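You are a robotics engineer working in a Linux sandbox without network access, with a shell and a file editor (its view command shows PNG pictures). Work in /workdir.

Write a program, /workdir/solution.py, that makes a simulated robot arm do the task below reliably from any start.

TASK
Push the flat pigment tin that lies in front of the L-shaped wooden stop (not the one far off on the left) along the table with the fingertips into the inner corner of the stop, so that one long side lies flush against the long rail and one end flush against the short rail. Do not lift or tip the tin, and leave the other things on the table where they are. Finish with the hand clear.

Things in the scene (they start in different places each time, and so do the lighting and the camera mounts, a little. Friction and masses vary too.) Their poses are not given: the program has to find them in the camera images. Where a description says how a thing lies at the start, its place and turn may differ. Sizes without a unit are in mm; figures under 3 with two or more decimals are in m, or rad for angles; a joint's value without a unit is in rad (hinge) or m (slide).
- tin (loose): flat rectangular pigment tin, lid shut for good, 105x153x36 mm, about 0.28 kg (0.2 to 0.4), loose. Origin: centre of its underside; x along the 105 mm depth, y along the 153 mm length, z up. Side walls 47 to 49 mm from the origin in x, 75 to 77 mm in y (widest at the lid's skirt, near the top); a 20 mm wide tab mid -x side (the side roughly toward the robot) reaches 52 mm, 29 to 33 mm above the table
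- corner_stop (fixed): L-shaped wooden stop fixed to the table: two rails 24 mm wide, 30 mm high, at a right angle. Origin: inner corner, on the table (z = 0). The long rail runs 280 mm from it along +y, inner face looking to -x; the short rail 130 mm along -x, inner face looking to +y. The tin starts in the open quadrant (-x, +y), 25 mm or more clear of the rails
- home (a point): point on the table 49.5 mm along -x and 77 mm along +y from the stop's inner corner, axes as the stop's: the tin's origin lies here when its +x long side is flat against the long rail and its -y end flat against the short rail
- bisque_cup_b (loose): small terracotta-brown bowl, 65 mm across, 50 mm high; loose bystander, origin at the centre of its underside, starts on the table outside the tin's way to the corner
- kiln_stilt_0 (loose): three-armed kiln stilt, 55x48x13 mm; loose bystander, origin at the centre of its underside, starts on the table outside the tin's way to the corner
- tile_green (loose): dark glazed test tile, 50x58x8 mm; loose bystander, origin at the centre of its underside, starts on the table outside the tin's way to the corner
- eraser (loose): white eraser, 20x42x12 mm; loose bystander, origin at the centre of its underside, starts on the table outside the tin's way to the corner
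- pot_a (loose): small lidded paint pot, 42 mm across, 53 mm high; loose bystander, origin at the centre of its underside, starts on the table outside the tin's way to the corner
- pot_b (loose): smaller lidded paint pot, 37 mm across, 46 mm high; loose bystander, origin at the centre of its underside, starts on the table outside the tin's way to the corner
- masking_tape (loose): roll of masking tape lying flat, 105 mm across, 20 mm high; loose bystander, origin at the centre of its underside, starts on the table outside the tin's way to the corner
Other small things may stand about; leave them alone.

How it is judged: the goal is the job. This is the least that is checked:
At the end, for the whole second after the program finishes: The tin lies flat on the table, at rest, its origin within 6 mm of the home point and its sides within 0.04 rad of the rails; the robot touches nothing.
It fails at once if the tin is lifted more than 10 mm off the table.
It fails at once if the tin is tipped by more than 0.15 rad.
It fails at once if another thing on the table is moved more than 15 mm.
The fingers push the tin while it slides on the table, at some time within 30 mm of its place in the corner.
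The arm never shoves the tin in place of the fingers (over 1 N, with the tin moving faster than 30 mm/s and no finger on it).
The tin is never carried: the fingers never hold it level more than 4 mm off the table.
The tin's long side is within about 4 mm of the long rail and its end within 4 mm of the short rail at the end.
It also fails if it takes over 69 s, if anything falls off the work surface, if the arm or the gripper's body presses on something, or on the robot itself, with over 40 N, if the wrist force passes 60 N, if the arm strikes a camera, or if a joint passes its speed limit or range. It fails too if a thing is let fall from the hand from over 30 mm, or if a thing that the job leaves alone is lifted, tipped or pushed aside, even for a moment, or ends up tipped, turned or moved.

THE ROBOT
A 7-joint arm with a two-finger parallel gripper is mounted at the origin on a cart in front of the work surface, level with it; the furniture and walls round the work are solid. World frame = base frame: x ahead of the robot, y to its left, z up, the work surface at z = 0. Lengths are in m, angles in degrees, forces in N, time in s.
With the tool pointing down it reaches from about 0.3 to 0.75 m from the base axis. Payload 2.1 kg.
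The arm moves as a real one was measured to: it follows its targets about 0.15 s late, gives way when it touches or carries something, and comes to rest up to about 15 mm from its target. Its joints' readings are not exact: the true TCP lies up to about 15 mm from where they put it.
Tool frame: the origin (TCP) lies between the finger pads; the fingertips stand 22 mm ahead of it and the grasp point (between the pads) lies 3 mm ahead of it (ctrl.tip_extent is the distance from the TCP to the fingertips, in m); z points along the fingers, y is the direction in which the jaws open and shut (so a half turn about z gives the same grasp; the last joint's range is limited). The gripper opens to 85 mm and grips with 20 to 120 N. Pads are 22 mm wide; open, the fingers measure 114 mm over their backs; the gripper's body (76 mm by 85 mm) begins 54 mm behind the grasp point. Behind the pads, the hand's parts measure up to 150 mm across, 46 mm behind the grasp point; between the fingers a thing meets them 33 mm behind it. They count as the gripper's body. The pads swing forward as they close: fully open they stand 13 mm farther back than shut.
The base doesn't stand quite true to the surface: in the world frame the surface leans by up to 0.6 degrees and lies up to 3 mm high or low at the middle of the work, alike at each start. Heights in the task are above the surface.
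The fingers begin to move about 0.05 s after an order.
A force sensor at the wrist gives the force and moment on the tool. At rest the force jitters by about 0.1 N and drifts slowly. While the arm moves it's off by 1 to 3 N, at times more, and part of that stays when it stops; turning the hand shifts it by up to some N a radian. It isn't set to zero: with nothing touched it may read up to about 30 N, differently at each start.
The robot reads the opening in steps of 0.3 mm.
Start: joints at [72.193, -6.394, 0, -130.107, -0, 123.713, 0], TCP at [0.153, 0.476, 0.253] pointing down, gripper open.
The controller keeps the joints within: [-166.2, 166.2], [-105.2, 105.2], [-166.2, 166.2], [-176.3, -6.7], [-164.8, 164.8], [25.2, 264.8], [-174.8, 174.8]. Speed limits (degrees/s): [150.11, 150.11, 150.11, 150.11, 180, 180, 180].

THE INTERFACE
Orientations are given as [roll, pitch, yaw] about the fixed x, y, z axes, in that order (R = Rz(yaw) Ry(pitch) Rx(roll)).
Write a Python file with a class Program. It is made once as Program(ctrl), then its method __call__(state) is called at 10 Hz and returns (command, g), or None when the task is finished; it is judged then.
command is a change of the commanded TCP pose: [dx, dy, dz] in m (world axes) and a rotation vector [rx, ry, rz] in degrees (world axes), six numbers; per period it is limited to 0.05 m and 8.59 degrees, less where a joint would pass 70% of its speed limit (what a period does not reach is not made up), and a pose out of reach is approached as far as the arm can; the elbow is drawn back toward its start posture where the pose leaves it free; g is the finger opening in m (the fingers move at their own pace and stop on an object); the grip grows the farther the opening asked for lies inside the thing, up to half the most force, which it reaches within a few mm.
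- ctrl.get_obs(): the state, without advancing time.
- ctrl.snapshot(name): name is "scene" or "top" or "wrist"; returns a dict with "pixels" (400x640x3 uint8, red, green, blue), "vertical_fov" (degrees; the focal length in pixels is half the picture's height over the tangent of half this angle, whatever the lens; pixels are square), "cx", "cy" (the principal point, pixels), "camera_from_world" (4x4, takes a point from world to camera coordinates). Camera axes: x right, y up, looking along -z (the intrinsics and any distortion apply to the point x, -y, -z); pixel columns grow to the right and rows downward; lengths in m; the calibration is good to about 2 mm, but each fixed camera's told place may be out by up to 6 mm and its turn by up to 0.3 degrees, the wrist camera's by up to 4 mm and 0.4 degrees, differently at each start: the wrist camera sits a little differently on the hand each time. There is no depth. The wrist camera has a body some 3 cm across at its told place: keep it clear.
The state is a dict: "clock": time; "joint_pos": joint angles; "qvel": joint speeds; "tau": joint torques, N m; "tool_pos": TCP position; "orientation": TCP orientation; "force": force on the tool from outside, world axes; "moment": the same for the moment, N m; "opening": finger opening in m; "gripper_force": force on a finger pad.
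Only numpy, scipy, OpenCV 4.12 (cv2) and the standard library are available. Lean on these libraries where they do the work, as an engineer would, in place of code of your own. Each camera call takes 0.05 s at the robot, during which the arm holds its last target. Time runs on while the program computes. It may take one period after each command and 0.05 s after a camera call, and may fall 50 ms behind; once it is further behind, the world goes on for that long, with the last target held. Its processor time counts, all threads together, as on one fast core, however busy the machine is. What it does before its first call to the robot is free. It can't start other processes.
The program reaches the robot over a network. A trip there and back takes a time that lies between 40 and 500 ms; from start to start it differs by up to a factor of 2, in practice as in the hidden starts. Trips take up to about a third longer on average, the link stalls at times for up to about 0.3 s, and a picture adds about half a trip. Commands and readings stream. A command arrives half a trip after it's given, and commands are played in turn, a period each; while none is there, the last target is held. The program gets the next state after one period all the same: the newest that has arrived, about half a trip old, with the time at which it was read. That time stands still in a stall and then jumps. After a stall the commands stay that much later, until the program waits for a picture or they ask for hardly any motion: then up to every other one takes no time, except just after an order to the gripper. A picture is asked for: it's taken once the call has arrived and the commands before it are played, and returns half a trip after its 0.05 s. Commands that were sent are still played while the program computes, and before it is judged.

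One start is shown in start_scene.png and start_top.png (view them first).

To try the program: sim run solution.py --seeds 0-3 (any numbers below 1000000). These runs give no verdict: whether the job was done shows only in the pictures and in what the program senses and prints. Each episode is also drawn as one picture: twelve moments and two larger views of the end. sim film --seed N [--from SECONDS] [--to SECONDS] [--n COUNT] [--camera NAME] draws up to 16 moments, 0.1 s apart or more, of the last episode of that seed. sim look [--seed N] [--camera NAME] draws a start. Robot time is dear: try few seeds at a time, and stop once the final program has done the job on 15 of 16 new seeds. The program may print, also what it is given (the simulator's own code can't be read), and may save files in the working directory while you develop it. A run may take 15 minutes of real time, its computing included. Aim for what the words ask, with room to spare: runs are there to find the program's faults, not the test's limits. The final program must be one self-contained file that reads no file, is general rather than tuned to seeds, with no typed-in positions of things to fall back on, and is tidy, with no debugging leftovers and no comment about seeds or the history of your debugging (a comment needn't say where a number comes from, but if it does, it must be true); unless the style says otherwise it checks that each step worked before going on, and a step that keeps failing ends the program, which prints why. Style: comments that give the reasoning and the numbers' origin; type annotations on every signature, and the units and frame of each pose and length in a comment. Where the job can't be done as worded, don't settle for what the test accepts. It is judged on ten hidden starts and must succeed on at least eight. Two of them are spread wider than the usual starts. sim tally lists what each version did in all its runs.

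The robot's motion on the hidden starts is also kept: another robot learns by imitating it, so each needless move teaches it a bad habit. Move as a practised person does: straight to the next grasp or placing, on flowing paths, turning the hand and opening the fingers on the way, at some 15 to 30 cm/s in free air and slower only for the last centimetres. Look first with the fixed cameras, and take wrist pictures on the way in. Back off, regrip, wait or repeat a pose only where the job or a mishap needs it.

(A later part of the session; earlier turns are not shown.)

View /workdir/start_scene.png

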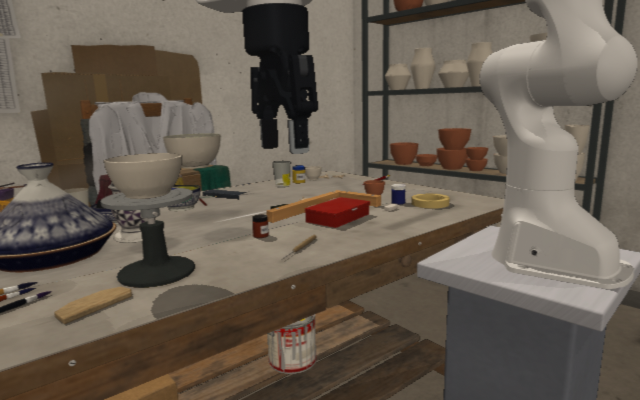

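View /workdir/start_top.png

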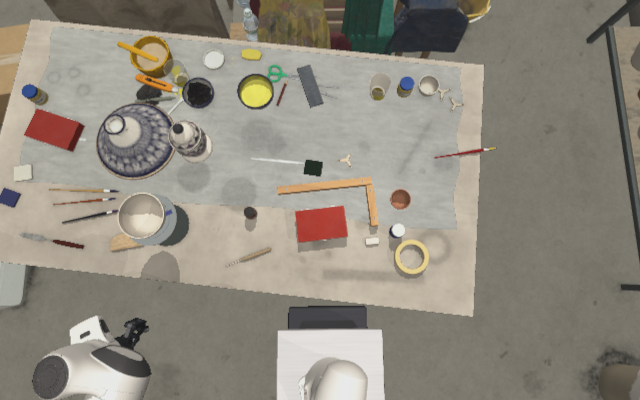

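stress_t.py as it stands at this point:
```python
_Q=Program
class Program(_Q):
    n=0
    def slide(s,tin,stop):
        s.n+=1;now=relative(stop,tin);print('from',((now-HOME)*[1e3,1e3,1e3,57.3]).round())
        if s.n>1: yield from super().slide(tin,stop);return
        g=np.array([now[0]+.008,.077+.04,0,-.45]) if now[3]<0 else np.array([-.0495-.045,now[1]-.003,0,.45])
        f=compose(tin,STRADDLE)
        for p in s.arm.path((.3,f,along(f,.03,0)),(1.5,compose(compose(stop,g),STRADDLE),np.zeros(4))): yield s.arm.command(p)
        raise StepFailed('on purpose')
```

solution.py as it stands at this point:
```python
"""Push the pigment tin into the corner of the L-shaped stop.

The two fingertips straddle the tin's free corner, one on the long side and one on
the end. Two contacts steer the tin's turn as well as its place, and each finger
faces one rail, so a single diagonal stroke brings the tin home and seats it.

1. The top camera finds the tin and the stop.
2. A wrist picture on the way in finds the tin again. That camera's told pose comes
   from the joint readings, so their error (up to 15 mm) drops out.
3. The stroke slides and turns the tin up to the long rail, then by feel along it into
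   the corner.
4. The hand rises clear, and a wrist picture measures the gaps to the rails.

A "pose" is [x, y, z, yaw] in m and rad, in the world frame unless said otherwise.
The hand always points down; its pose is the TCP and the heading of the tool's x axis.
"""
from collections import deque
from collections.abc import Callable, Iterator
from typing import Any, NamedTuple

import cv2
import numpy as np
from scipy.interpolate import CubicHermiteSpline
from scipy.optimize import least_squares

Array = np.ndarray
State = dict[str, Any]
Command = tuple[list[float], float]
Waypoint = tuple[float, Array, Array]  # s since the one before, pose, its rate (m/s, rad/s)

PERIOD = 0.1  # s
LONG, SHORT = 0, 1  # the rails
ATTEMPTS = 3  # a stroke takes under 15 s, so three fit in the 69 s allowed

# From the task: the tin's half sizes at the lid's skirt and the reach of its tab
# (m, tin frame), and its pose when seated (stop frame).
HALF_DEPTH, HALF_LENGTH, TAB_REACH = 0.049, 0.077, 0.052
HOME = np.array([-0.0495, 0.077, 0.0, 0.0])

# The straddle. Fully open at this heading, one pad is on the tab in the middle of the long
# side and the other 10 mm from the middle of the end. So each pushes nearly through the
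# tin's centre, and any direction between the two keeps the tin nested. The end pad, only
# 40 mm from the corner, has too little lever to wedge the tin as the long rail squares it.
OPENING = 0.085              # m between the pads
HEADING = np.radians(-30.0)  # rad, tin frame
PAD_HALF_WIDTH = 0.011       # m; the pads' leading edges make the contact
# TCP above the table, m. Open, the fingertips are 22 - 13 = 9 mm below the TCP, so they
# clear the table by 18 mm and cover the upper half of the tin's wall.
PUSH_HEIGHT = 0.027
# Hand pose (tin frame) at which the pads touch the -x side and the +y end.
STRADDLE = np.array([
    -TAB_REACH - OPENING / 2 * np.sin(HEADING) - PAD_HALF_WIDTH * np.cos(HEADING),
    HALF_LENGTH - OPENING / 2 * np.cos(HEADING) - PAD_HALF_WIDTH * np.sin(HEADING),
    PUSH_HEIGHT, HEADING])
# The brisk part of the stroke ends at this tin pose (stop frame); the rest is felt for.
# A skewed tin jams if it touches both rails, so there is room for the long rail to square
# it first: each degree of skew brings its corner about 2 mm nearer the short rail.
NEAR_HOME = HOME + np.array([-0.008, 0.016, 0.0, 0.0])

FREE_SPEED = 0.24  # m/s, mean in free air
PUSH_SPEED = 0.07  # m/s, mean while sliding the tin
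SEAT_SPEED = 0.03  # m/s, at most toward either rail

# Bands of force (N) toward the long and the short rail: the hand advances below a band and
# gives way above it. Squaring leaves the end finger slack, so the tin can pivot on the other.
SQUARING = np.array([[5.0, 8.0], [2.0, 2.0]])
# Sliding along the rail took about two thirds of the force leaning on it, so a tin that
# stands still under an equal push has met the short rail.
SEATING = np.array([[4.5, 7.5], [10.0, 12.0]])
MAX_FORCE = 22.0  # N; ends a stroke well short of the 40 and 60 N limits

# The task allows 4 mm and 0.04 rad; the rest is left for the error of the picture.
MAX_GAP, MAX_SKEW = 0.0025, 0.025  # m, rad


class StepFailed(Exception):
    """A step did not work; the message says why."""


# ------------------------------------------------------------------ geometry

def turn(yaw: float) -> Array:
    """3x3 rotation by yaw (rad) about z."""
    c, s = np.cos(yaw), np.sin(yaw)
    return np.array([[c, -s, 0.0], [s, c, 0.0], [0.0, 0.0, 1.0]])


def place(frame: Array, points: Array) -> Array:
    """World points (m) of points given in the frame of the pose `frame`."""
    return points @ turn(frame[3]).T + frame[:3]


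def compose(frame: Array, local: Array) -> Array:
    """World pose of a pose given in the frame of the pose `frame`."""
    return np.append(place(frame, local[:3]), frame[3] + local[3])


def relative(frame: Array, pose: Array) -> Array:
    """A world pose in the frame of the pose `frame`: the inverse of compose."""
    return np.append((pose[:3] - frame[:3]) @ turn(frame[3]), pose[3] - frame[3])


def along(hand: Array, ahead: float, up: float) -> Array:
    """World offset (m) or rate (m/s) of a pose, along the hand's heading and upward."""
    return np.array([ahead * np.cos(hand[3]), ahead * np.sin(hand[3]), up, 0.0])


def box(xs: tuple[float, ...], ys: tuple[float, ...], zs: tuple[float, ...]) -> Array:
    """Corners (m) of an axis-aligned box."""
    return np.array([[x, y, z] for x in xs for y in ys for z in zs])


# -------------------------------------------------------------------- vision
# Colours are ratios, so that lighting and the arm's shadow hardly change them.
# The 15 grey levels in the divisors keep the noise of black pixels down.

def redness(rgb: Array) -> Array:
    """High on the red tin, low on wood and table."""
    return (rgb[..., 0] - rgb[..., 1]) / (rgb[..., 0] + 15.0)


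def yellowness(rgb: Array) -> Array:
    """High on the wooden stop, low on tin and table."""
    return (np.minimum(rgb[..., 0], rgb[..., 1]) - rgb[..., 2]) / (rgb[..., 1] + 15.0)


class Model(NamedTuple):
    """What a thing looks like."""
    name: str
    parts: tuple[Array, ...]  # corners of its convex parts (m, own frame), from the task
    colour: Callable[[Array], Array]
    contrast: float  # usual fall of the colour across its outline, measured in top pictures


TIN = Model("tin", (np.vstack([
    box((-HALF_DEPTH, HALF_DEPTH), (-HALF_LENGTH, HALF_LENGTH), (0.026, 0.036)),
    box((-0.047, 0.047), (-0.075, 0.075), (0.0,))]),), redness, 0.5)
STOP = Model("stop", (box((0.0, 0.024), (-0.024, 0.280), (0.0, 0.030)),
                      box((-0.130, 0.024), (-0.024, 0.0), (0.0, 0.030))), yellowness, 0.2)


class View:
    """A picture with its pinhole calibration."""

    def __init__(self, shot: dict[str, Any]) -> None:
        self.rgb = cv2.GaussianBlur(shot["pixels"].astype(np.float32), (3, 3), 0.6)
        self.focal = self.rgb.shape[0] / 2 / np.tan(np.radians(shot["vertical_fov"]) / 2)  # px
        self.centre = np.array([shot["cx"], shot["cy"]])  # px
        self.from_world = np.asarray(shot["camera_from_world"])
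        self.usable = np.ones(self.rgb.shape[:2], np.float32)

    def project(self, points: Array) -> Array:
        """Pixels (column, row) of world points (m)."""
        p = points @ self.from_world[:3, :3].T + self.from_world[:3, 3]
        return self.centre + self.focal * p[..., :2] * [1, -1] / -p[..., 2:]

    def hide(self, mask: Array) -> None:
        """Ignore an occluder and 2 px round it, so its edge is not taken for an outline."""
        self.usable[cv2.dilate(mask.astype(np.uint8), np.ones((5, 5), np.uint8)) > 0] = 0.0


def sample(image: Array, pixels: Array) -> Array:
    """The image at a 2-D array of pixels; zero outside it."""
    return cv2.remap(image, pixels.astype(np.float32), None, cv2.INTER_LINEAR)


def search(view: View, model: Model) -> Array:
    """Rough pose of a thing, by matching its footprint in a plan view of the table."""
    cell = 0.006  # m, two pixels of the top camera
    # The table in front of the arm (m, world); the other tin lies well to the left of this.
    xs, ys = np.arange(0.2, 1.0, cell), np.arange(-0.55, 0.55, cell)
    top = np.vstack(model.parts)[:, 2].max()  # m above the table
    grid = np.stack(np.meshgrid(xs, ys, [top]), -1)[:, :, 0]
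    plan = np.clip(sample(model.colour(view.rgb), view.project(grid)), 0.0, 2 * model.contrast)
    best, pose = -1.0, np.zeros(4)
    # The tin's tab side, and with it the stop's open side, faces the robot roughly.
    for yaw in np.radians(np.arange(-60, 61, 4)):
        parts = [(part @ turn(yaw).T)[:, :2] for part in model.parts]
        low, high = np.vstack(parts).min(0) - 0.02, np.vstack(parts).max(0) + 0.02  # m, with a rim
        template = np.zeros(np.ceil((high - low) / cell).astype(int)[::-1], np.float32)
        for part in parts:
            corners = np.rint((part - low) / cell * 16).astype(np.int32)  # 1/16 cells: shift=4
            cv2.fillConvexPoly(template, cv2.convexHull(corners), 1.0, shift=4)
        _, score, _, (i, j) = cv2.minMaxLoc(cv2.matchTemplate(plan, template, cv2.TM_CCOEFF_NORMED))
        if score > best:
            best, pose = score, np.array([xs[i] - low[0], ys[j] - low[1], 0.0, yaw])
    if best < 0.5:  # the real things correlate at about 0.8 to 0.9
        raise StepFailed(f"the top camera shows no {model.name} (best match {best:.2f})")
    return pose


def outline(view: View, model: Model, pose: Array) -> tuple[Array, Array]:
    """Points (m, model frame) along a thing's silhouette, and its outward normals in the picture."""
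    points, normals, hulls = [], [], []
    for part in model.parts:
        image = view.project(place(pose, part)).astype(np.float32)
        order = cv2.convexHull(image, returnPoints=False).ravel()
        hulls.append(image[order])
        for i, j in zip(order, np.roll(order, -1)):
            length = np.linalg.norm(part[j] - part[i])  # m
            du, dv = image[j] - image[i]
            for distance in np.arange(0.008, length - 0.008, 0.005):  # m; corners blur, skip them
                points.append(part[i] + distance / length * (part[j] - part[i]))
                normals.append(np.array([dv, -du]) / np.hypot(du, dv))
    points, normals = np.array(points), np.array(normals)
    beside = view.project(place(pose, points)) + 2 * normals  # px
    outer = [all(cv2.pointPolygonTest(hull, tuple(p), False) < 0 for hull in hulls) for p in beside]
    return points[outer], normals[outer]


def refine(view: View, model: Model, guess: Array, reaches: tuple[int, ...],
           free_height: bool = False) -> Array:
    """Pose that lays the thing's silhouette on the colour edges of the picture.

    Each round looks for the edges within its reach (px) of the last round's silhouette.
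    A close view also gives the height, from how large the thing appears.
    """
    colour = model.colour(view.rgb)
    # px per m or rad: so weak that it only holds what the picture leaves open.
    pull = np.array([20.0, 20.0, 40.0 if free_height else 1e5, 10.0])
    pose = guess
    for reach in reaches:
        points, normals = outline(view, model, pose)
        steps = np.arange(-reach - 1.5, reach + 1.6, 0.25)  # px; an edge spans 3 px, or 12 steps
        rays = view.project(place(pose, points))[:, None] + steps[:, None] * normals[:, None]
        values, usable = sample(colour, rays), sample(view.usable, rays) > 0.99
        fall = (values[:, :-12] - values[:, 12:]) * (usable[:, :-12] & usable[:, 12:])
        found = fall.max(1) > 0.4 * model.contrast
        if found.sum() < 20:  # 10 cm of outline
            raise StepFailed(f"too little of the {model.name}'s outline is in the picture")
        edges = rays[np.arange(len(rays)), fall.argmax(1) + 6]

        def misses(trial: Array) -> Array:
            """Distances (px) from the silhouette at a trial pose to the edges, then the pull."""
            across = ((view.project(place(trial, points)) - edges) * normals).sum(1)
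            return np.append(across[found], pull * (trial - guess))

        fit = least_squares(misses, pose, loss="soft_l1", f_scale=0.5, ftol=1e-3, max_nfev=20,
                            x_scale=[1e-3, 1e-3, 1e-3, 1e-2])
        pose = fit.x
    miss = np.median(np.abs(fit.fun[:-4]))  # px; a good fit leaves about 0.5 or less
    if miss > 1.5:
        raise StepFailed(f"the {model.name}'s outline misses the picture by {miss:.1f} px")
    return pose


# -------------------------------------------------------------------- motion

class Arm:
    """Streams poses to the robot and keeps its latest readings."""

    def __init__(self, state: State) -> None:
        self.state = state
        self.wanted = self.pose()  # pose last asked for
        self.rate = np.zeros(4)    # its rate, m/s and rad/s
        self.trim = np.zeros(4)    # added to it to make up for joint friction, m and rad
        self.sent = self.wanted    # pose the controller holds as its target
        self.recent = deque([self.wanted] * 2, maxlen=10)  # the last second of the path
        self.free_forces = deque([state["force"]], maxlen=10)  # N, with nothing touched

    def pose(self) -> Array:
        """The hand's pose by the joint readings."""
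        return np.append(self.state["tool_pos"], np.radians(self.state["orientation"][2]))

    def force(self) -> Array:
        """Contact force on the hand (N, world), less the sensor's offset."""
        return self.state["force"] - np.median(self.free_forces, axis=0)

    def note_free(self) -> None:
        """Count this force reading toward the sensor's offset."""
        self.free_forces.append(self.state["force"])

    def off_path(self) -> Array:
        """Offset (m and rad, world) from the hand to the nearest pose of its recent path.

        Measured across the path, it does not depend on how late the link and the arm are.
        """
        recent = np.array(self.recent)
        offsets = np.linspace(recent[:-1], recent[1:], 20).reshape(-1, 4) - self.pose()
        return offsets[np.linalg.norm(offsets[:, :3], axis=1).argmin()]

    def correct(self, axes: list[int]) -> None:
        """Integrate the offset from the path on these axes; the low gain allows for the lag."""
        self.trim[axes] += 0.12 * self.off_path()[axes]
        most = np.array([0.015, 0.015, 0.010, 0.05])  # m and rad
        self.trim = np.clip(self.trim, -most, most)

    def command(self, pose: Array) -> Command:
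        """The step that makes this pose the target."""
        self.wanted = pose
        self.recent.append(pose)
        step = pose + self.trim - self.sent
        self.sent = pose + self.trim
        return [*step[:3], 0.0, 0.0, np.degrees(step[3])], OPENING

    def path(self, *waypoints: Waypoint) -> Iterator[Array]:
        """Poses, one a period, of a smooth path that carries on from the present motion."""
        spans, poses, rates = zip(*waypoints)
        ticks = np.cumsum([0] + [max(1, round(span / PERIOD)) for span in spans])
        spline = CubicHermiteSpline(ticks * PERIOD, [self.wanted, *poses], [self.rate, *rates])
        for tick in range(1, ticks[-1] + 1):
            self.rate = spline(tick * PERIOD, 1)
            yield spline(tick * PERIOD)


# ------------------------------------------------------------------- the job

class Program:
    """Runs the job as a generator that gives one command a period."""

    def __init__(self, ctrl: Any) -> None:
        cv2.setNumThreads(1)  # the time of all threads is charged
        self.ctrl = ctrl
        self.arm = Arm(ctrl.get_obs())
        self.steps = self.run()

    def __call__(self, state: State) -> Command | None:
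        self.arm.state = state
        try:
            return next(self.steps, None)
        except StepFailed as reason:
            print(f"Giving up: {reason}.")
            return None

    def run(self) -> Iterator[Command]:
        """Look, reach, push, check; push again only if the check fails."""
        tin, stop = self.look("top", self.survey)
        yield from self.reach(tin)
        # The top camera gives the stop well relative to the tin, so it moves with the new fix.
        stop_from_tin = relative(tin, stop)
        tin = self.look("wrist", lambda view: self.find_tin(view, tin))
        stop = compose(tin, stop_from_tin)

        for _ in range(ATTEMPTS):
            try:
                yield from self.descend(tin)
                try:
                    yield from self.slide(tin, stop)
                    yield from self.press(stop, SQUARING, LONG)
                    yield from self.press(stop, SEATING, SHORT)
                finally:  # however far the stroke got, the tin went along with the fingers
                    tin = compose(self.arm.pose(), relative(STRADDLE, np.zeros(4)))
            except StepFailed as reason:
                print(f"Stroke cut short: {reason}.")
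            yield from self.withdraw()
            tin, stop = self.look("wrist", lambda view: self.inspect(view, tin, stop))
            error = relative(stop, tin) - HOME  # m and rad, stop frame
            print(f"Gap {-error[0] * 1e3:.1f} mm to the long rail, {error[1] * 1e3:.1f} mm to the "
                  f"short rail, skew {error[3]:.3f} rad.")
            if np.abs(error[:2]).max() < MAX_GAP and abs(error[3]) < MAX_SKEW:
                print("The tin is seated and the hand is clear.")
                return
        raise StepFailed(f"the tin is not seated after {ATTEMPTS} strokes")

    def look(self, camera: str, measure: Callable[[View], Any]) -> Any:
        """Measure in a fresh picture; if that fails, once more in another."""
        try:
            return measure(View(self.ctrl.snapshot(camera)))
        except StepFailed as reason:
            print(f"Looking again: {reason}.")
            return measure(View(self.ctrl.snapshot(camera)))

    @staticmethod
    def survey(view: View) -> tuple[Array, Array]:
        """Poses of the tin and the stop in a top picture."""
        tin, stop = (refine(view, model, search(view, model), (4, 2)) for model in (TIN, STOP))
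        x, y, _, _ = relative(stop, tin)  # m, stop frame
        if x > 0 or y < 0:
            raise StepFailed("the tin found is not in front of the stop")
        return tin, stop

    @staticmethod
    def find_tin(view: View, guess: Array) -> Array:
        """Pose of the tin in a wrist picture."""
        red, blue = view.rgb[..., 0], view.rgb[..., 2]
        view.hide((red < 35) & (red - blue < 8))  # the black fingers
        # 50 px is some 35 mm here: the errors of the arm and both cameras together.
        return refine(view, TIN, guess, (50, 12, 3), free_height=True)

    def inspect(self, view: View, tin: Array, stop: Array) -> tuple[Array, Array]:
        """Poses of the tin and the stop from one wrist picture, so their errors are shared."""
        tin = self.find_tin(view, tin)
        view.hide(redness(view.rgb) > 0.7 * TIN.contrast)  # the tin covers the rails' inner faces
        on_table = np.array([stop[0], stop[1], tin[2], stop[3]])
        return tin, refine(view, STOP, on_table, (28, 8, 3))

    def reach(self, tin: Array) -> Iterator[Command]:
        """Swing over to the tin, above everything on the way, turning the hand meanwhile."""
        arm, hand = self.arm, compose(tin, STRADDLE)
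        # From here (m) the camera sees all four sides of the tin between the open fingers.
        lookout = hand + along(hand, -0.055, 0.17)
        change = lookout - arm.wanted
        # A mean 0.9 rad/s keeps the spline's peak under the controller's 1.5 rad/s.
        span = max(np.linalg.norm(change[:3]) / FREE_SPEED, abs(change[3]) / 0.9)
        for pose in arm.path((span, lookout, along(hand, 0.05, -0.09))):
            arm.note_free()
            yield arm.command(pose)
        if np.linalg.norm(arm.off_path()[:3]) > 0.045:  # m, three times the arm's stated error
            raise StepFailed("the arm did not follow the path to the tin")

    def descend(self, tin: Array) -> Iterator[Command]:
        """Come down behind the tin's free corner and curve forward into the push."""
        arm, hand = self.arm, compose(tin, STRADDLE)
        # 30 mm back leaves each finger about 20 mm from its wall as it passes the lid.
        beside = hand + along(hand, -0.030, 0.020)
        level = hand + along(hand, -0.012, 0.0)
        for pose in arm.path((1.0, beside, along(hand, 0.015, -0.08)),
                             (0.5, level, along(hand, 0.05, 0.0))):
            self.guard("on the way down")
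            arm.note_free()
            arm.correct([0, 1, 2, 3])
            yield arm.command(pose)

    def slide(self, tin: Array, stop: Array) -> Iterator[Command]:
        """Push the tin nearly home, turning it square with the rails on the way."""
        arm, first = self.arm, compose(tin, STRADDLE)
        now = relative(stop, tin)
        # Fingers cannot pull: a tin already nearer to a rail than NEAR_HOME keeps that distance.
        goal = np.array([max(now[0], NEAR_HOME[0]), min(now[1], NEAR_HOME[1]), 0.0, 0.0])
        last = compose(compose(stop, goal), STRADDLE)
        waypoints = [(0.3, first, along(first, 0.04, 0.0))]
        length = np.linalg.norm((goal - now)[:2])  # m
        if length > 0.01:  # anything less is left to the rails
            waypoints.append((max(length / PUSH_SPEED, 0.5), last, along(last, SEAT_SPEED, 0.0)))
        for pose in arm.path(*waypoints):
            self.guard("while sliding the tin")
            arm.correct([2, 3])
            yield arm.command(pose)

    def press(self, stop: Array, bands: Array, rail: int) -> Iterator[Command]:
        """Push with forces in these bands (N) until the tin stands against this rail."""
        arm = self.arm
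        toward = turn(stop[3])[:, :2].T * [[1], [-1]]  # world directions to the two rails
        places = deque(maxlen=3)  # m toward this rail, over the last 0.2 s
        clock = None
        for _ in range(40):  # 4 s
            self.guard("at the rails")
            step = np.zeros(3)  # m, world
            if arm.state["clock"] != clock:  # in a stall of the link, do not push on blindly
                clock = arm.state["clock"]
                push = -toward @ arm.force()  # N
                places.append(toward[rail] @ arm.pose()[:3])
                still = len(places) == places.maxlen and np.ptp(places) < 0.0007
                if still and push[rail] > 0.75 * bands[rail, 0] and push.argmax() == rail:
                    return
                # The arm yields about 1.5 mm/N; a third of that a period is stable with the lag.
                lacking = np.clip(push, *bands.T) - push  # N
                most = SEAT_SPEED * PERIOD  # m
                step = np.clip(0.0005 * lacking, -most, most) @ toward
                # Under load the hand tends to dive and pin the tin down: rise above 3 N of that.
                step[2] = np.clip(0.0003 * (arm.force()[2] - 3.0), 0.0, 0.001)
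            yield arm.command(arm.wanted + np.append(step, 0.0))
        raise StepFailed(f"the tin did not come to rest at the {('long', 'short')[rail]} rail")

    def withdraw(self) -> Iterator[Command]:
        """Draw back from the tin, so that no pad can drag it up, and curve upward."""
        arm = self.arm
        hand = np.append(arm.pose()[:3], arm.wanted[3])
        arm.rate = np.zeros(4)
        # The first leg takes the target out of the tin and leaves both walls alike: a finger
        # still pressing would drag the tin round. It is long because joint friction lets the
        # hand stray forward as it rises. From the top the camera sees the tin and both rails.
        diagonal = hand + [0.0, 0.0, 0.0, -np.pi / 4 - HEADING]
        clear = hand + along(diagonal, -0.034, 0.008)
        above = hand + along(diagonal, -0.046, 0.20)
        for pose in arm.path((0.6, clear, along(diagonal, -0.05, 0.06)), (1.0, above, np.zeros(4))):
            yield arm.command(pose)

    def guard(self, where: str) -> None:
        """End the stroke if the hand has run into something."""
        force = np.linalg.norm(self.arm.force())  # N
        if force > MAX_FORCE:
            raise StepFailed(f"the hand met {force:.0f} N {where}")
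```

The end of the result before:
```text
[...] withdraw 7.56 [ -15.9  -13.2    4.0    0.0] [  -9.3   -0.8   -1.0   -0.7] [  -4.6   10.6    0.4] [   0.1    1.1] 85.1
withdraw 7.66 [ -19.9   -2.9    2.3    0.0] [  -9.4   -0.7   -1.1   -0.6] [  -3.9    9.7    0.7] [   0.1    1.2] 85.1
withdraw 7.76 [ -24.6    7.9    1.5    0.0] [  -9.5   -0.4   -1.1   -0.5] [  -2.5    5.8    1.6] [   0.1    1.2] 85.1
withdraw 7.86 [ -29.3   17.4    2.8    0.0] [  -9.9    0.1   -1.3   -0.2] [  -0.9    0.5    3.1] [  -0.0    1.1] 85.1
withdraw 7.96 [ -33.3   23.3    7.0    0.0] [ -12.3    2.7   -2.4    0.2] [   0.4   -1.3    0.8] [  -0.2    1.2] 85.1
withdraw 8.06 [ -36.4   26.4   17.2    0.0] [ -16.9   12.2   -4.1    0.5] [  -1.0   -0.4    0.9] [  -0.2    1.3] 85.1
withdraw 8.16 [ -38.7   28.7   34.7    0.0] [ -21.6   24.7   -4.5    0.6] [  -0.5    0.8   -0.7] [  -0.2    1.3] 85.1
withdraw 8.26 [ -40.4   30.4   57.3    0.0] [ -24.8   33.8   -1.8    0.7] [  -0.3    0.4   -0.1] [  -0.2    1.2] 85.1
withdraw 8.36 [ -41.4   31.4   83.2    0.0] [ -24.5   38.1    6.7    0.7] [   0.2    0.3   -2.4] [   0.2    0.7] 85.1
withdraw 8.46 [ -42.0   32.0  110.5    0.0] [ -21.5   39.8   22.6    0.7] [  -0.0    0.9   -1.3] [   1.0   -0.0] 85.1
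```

```bash
cd /workdir; cat edh.py - > ed5.py <<'E'
rep('''                lacking = np.clip(push, *bands.T) - push  # N
                most = SEAT_SPEED * PERIOD  # m
                step = np.clip(0.0005 * lacking, -most, most) @ toward
''','''                # It gives way only slowly, lest it overshoot and let go of the long rail.
                lacking = np.clip(push, *bands.T) - push  # N
                step = np.clip(0.0005 * lacking, -0.0007, SEAT_SPEED * PERIOD) @ toward
''')
rep('''                return
        raise StepFailed(f"the tin is not''','''                return
            if error[1] < 0.01:  # at the short rail: aim 6 mm wide, so the end finger starts slack
                tin = compose(tin, np.array([0.0, 0.006, 0.0, 0.0]))
        raise StepFailed(f"the tin is not''')
open('solution.py','w').write(s)
E
python3 ed5.py
sed 's/^        g=np.array.*/        g=np.array([-.0495-.013,.077+.002,0,-.09 if now[3]<0 else .09])/; s/(1.5,compose/(2.5,compose/' stress_t.py > jam_t.py
cat solution.py jam_t.py > d1.py; cat solution.py lag_t.py > d2.py; sim run d1.py --seeds 0,3 | grep -v drawn;  sim run d2.py --seeds 2 | grep -v drawn; sed -n '1,80p;/^class Program/,$p' solution.py
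```

```text
seed 0: ran (14.58 s)
  peaks (forces smoothed over 0.04 s; joint_speed as a share of its limit): {'wrist_N': 14.75, 'joint_speed': 0.22}
  printed:
    from [-63. 108.  -0.   8.]
    Stroke cut short: on purpose.
    Gap -0.5 mm to the long rail, 4.9 mm to the short rail, skew 0.007 rad.
    from [ 0. 11.  0.  0.]
    Gap -1.3 mm to the long rail, 1.2 mm to the short rail, skew -0.002 rad.
    The tin is seated and the hand is clear.
seed 3: ran (18.93 s)
  peaks (forces smoothed over 0.04 s; joint_speed as a share of its limit): {'wrist_N': 13.17, 'joint_speed': 0.24}
  printed:
    from [-92.  80.  -0. -12.]
    Stroke cut short: on purpose.
    Gap 5.3 mm to the long rail, 7.1 mm to the short rail, skew -0.099 rad.
    from [-5. 13. -0. -6.]
    Gap 0.9 mm to the long rail, 2.7 mm to the short rail, skew -0.038 rad.
    from [-1.  9. -0. -2.]
    Gap -1.2 mm to the long rail, 1.2 mm to the short rail, skew -0.003 rad.
    The tin is seated and the hand is clear.
2 run
seed 2: ran (11.46 s)
  peaks (forces smoothed over 0.04 s; joint_speed as a share of its limit): {'wrist_N': 16.51, 'joint_speed': 0.25}
  printed:
    Gap -1.2 mm to the long rail, 0.6 mm to the short rail, skew 0.005 rad.
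    The tin is seated and the hand is clear.
1 run
"""Push the pigment tin into the corner of the L-shaped stop.

The two fingertips straddle the tin's free corner, one on the long side and one on
the end. Two contacts steer the tin's turn as well as its place, and each finger
faces one rail, so a single diagonal stroke brings the tin home and seats it.

1. The top camera finds the tin and the stop.
2. A wrist picture on the way in finds the tin again. That camera's told pose comes
   from the joint readings, so their error (up to 15 mm) drops out.
3. The stroke slides and turns the tin up to the long rail, then by feel along it into
   the corner.
4. The hand rises clear, and a wrist picture measures the gaps to the rails.

A "pose" is [x, y, z, yaw] in m and rad, in the world frame unless said otherwise.
The hand always points down; its pose is the TCP and the heading of the tool's x axis.
"""
from collections import deque
from collections.abc import Callable, Iterator
from typing import Any, NamedTuple

import cv2
import numpy as np
from scipy.interpolate import CubicHermiteSpline
from scipy.optimize import least_squares

Array = np.ndarray
State = dict[str, Any]
Command = tuple[list[float], float]
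Waypoint = tuple[float, Array, Array]  # s since the one before, pose, its rate (m/s, rad/s)

PERIOD = 0.1  # s
LONG, SHORT = 0, 1  # the rails
ATTEMPTS = 3  # a stroke takes under 15 s, so three fit in the 69 s allowed

# From the task: the tin's half sizes at the lid's skirt and the reach of its tab
# (m, tin frame), and its pose when seated (stop frame).
HALF_DEPTH, HALF_LENGTH, TAB_REACH = 0.049, 0.077, 0.052
HOME = np.array([-0.0495, 0.077, 0.0, 0.0])

# The straddle. Fully open at this heading, one pad is on the tab in the middle of the long
# side and the other 10 mm from the middle of the end. So each pushes nearly through the
# tin's centre, and any direction between the two keeps the tin nested. The end pad, only
# 40 mm from the corner, has too little lever to wedge the tin as the long rail squares it.
OPENING = 0.085              # m between the pads
HEADING = np.radians(-30.0)  # rad, tin frame
PAD_HALF_WIDTH = 0.011       # m; the pads' leading edges make the contact
# TCP above the table, m. Open, the fingertips are 22 - 13 = 9 mm below the TCP, so they
# clear the table by 18 mm and cover the upper half of the tin's wall.
PUSH_HEIGHT = 0.027
# Hand pose (tin frame) at which the pads touch the -x side and the +y end.
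STRADDLE = np.array([
    -TAB_REACH - OPENING / 2 * np.sin(HEADING) - PAD_HALF_WIDTH * np.cos(HEADING),
    HALF_LENGTH - OPENING / 2 * np.cos(HEADING) - PAD_HALF_WIDTH * np.sin(HEADING),
    PUSH_HEIGHT, HEADING])
# The brisk part of the stroke ends at this tin pose (stop frame); the rest is felt for.
# A skewed tin jams if it touches both rails, so there is room for the long rail to square
# it first: each degree of skew brings its corner about 2 mm nearer the short rail.
NEAR_HOME = HOME + np.array([-0.008, 0.016, 0.0, 0.0])

FREE_SPEED = 0.24  # m/s, mean in free air
PUSH_SPEED = 0.07  # m/s, mean while sliding the tin
SEAT_SPEED = 0.03  # m/s, at most toward either rail

# Bands of force (N) toward the long and the short rail: the hand advances below a band and
# gives way above it. Squaring leaves the end finger slack, so the tin can pivot on the other.
SQUARING = np.array([[5.0, 8.0], [2.0, 2.0]])
# Sliding along the rail took about two thirds of the force leaning on it, so a tin that
# stands still under an equal push has met the short rail.
SEATING = np.array([[4.5, 7.5], [10.0, 12.0]])
MAX_FORCE = 22.0  # N; ends a stroke well short of the 40 and 60 N limits

# The task allows 4 mm and 0.04 rad; the rest is left for the error of the picture.
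MAX_GAP, MAX_SKEW = 0.0025, 0.025  # m, rad


class StepFailed(Exception):
    """A step did not work; the message says why."""


# ------------------------------------------------------------------ geometry
class Program:
    """Runs the job as a generator that gives one command a period."""

    def __init__(self, ctrl: Any) -> None:
        cv2.setNumThreads(1)  # the time of all threads is charged
        self.ctrl = ctrl
        self.arm = Arm(ctrl.get_obs())
        self.steps = self.run()

    def __call__(self, state: State) -> Command | None:
        self.arm.state = state
        try:
            return next(self.steps, None)
        except StepFailed as reason:
            print(f"Giving up: {reason}.")
            return None

    def run(self) -> Iterator[Command]:
        """Look, reach, push, check; push again only if the check fails."""
        tin, stop = self.look("top", self.survey)
        yield from self.reach(tin)
        # The top camera gives the stop well relative to the tin, so it moves with the new fix.
        stop_from_tin = relative(tin, stop)
        tin = self.look("wrist", lambda view: self.find_tin(view, tin))
        stop = compose(tin, stop_from_tin)

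        for _ in range(ATTEMPTS):
            try:
                yield from self.descend(tin)
                try:
                    yield from self.slide(tin, stop)
                    yield from self.press(stop, SQUARING, LONG)
                    yield from self.press(stop, SEATING, SHORT)
                finally:  # however far the stroke got, the tin went along with the fingers
                    tin = compose(self.arm.pose(), relative(STRADDLE, np.zeros(4)))
            except StepFailed as reason:
                print(f"Stroke cut short: {reason}.")
            yield from self.withdraw()
            tin, stop = self.look("wrist", lambda view: self.inspect(view, tin, stop))
            error = relative(stop, tin) - HOME  # m and rad, stop frame
            print(f"Gap {-error[0] * 1e3:.1f} mm to the long rail, {error[1] * 1e3:.1f} mm to the "
                  f"short rail, skew {error[3]:.3f} rad.")
            if np.abs(error[:2]).max() < MAX_GAP and abs(error[3]) < MAX_SKEW:
                print("The tin is seated and the hand is clear.")
                return
            if error[1] < 0.01:  # at the short rail: aim 6 mm wide, so the end finger starts slack
                tin = compose(tin, np.array([0.0, 0.006, 0.0, 0.0]))
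        raise StepFailed(f"the tin is not seated after {ATTEMPTS} strokes")

    def look(self, camera: str, measure: Callable[[View], Any]) -> Any:
        """Measure in a fresh picture; if that fails, once more in another."""
        try:
            return measure(View(self.ctrl.snapshot(camera)))
        except StepFailed as reason:
            print(f"Looking again: {reason}.")
            return measure(View(self.ctrl.snapshot(camera)))

    @staticmethod
    def survey(view: View) -> tuple[Array, Array]:
        """Poses of the tin and the stop in a top picture."""
        tin, stop = (refine(view, model, search(view, model), (4, 2)) for model in (TIN, STOP))
        x, y, _, _ = relative(stop, tin)  # m, stop frame
        if x > 0 or y < 0:
            raise StepFailed("the tin found is not in front of the stop")
        return tin, stop

    @staticmethod
    def find_tin(view: View, guess: Array) -> Array:
        """Pose of the tin in a wrist picture."""
        red, blue = view.rgb[..., 0], view.rgb[..., 2]
        view.hide((red < 35) & (red - blue < 8))  # the black fingers
        # 50 px is some 35 mm here: the errors of the arm and both cameras together.
        return refine(view, TIN, guess, (50, 12, 3), free_height=True)

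    def inspect(self, view: View, tin: Array, stop: Array) -> tuple[Array, Array]:
        """Poses of the tin and the stop from one wrist picture, so their errors are shared."""
        tin = self.find_tin(view, tin)
        view.hide(redness(view.rgb) > 0.7 * TIN.contrast)  # the tin covers the rails' inner faces
        on_table = np.array([stop[0], stop[1], tin[2], stop[3]])
        return tin, refine(view, STOP, on_table, (28, 8, 3))

    def reach(self, tin: Array) -> Iterator[Command]:
        """Swing over to the tin, above everything on the way, turning the hand meanwhile."""
        arm, hand = self.arm, compose(tin, STRADDLE)
        # From here (m) the camera sees all four sides of the tin between the open fingers.
        lookout = hand + along(hand, -0.055, 0.17)
        change = lookout - arm.wanted
        # A mean 0.9 rad/s keeps the spline's peak under the controller's 1.5 rad/s.
        span = max(np.linalg.norm(change[:3]) / FREE_SPEED, abs(change[3]) / 0.9)
        for pose in arm.path((span, lookout, along(hand, 0.05, -0.09))):
            arm.note_free()
            yield arm.command(pose)
        if np.linalg.norm(arm.off_path()[:3]) > 0.045:  # m, three times the arm's stated error
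            raise StepFailed("the arm did not follow the path to the tin")

    def descend(self, tin: Array) -> Iterator[Command]:
        """Come down behind the tin's free corner and curve forward into the push."""
        arm, hand = self.arm, compose(tin, STRADDLE)
        # 30 mm back leaves each finger about 20 mm from its wall as it passes the lid.
        beside = hand + along(hand, -0.030, 0.020)
        level = hand + along(hand, -0.012, 0.0)
        for pose in arm.path((1.0, beside, along(hand, 0.015, -0.08)),
                             (0.5, level, along(hand, 0.05, 0.0))):
            self.guard("on the way down")
            arm.note_free()
            arm.correct([0, 1, 2, 3])
            yield arm.command(pose)

    def slide(self, tin: Array, stop: Array) -> Iterator[Command]:
        """Push the tin nearly home, turning it square with the rails on the way."""
        arm, first = self.arm, compose(tin, STRADDLE)
        now = relative(stop, tin)
        # Fingers cannot pull: a tin already nearer to a rail than NEAR_HOME keeps that distance.
        goal = np.array([max(now[0], NEAR_HOME[0]), min(now[1], NEAR_HOME[1]), 0.0, 0.0])
        last = compose(compose(stop, goal), STRADDLE)
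        waypoints = [(0.3, first, along(first, 0.04, 0.0))]
        length = np.linalg.norm((goal - now)[:2])  # m
        if length > 0.01:  # anything less is left to the rails
            waypoints.append((max(length / PUSH_SPEED, 0.5), last, along(last, SEAT_SPEED, 0.0)))
        for pose in arm.path(*waypoints):
            self.guard("while sliding the tin")
            arm.correct([2, 3])
            yield arm.command(pose)

    def press(self, stop: Array, bands: Array, rail: int) -> Iterator[Command]:
        """Push with forces in these bands (N) until the tin stands against this rail."""
        arm = self.arm
        toward = turn(stop[3])[:, :2].T * [[1], [-1]]  # world directions to the two rails
        places = deque(maxlen=3)  # m toward this rail, over the last 0.2 s
        clock = None
        for _ in range(40):  # 4 s
            self.guard("at the rails")
            step = np.zeros(3)  # m, world
            if arm.state["clock"] != clock:  # in a stall of the link, do not push on blindly
                clock = arm.state["clock"]
                push = -toward @ arm.force()  # N
                places.append(toward[rail] @ arm.pose()[:3])
                still = len(places) == places.maxlen and np.ptp(places) < 0.0007
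                if still and push[rail] > 0.75 * bands[rail, 0] and push.argmax() == rail:
                    return
                # The arm yields about 1.5 mm/N; a third of that a period is stable with the lag.
                # It gives way only slowly, lest it overshoot and let go of the long rail.
                lacking = np.clip(push, *bands.T) - push  # N
                step = np.clip(0.0005 * lacking, -0.0007, SEAT_SPEED * PERIOD) @ toward
                # Under load the hand tends to dive and pin the tin down: rise above 3 N of that.
                step[2] = np.clip(0.0003 * (arm.force()[2] - 3.0), 0.0, 0.001)
            yield arm.command(arm.wanted + np.append(step, 0.0))
        raise StepFailed(f"the tin did not come to rest at the {('long', 'short')[rail]} rail")

    def withdraw(self) -> Iterator[Command]:
        """Draw back from the tin, so that no pad can drag it up, and curve upward."""
        arm = self.arm
        hand = np.append(arm.pose()[:3], arm.wanted[3])
        arm.rate = np.zeros(4)
        # The first leg takes the target out of the tin and leaves both walls alike: a finger
        # still pressing would drag the tin round. It is long because joint friction lets the
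        # hand stray forward as it rises. From the top the camera sees the tin and both rails.
        diagonal = hand + [0.0, 0.0, 0.0, -np.pi / 4 - HEADING]
        clear = hand + along(diagonal, -0.034, 0.008)
        above = hand + along(diagonal, -0.046, 0.20)
        for pose in arm.path((0.6, clear, along(diagonal, -0.05, 0.06)), (1.0, above, np.zeros(4))):
            yield arm.command(pose)

    def guard(self, where: str) -> None:
        """End the stroke if the hand has run into something."""
        force = np.linalg.norm(self.arm.force())  # N
        if force > MAX_FORCE:
            raise StepFailed(f"the hand met {force:.0f} N {where}")
```

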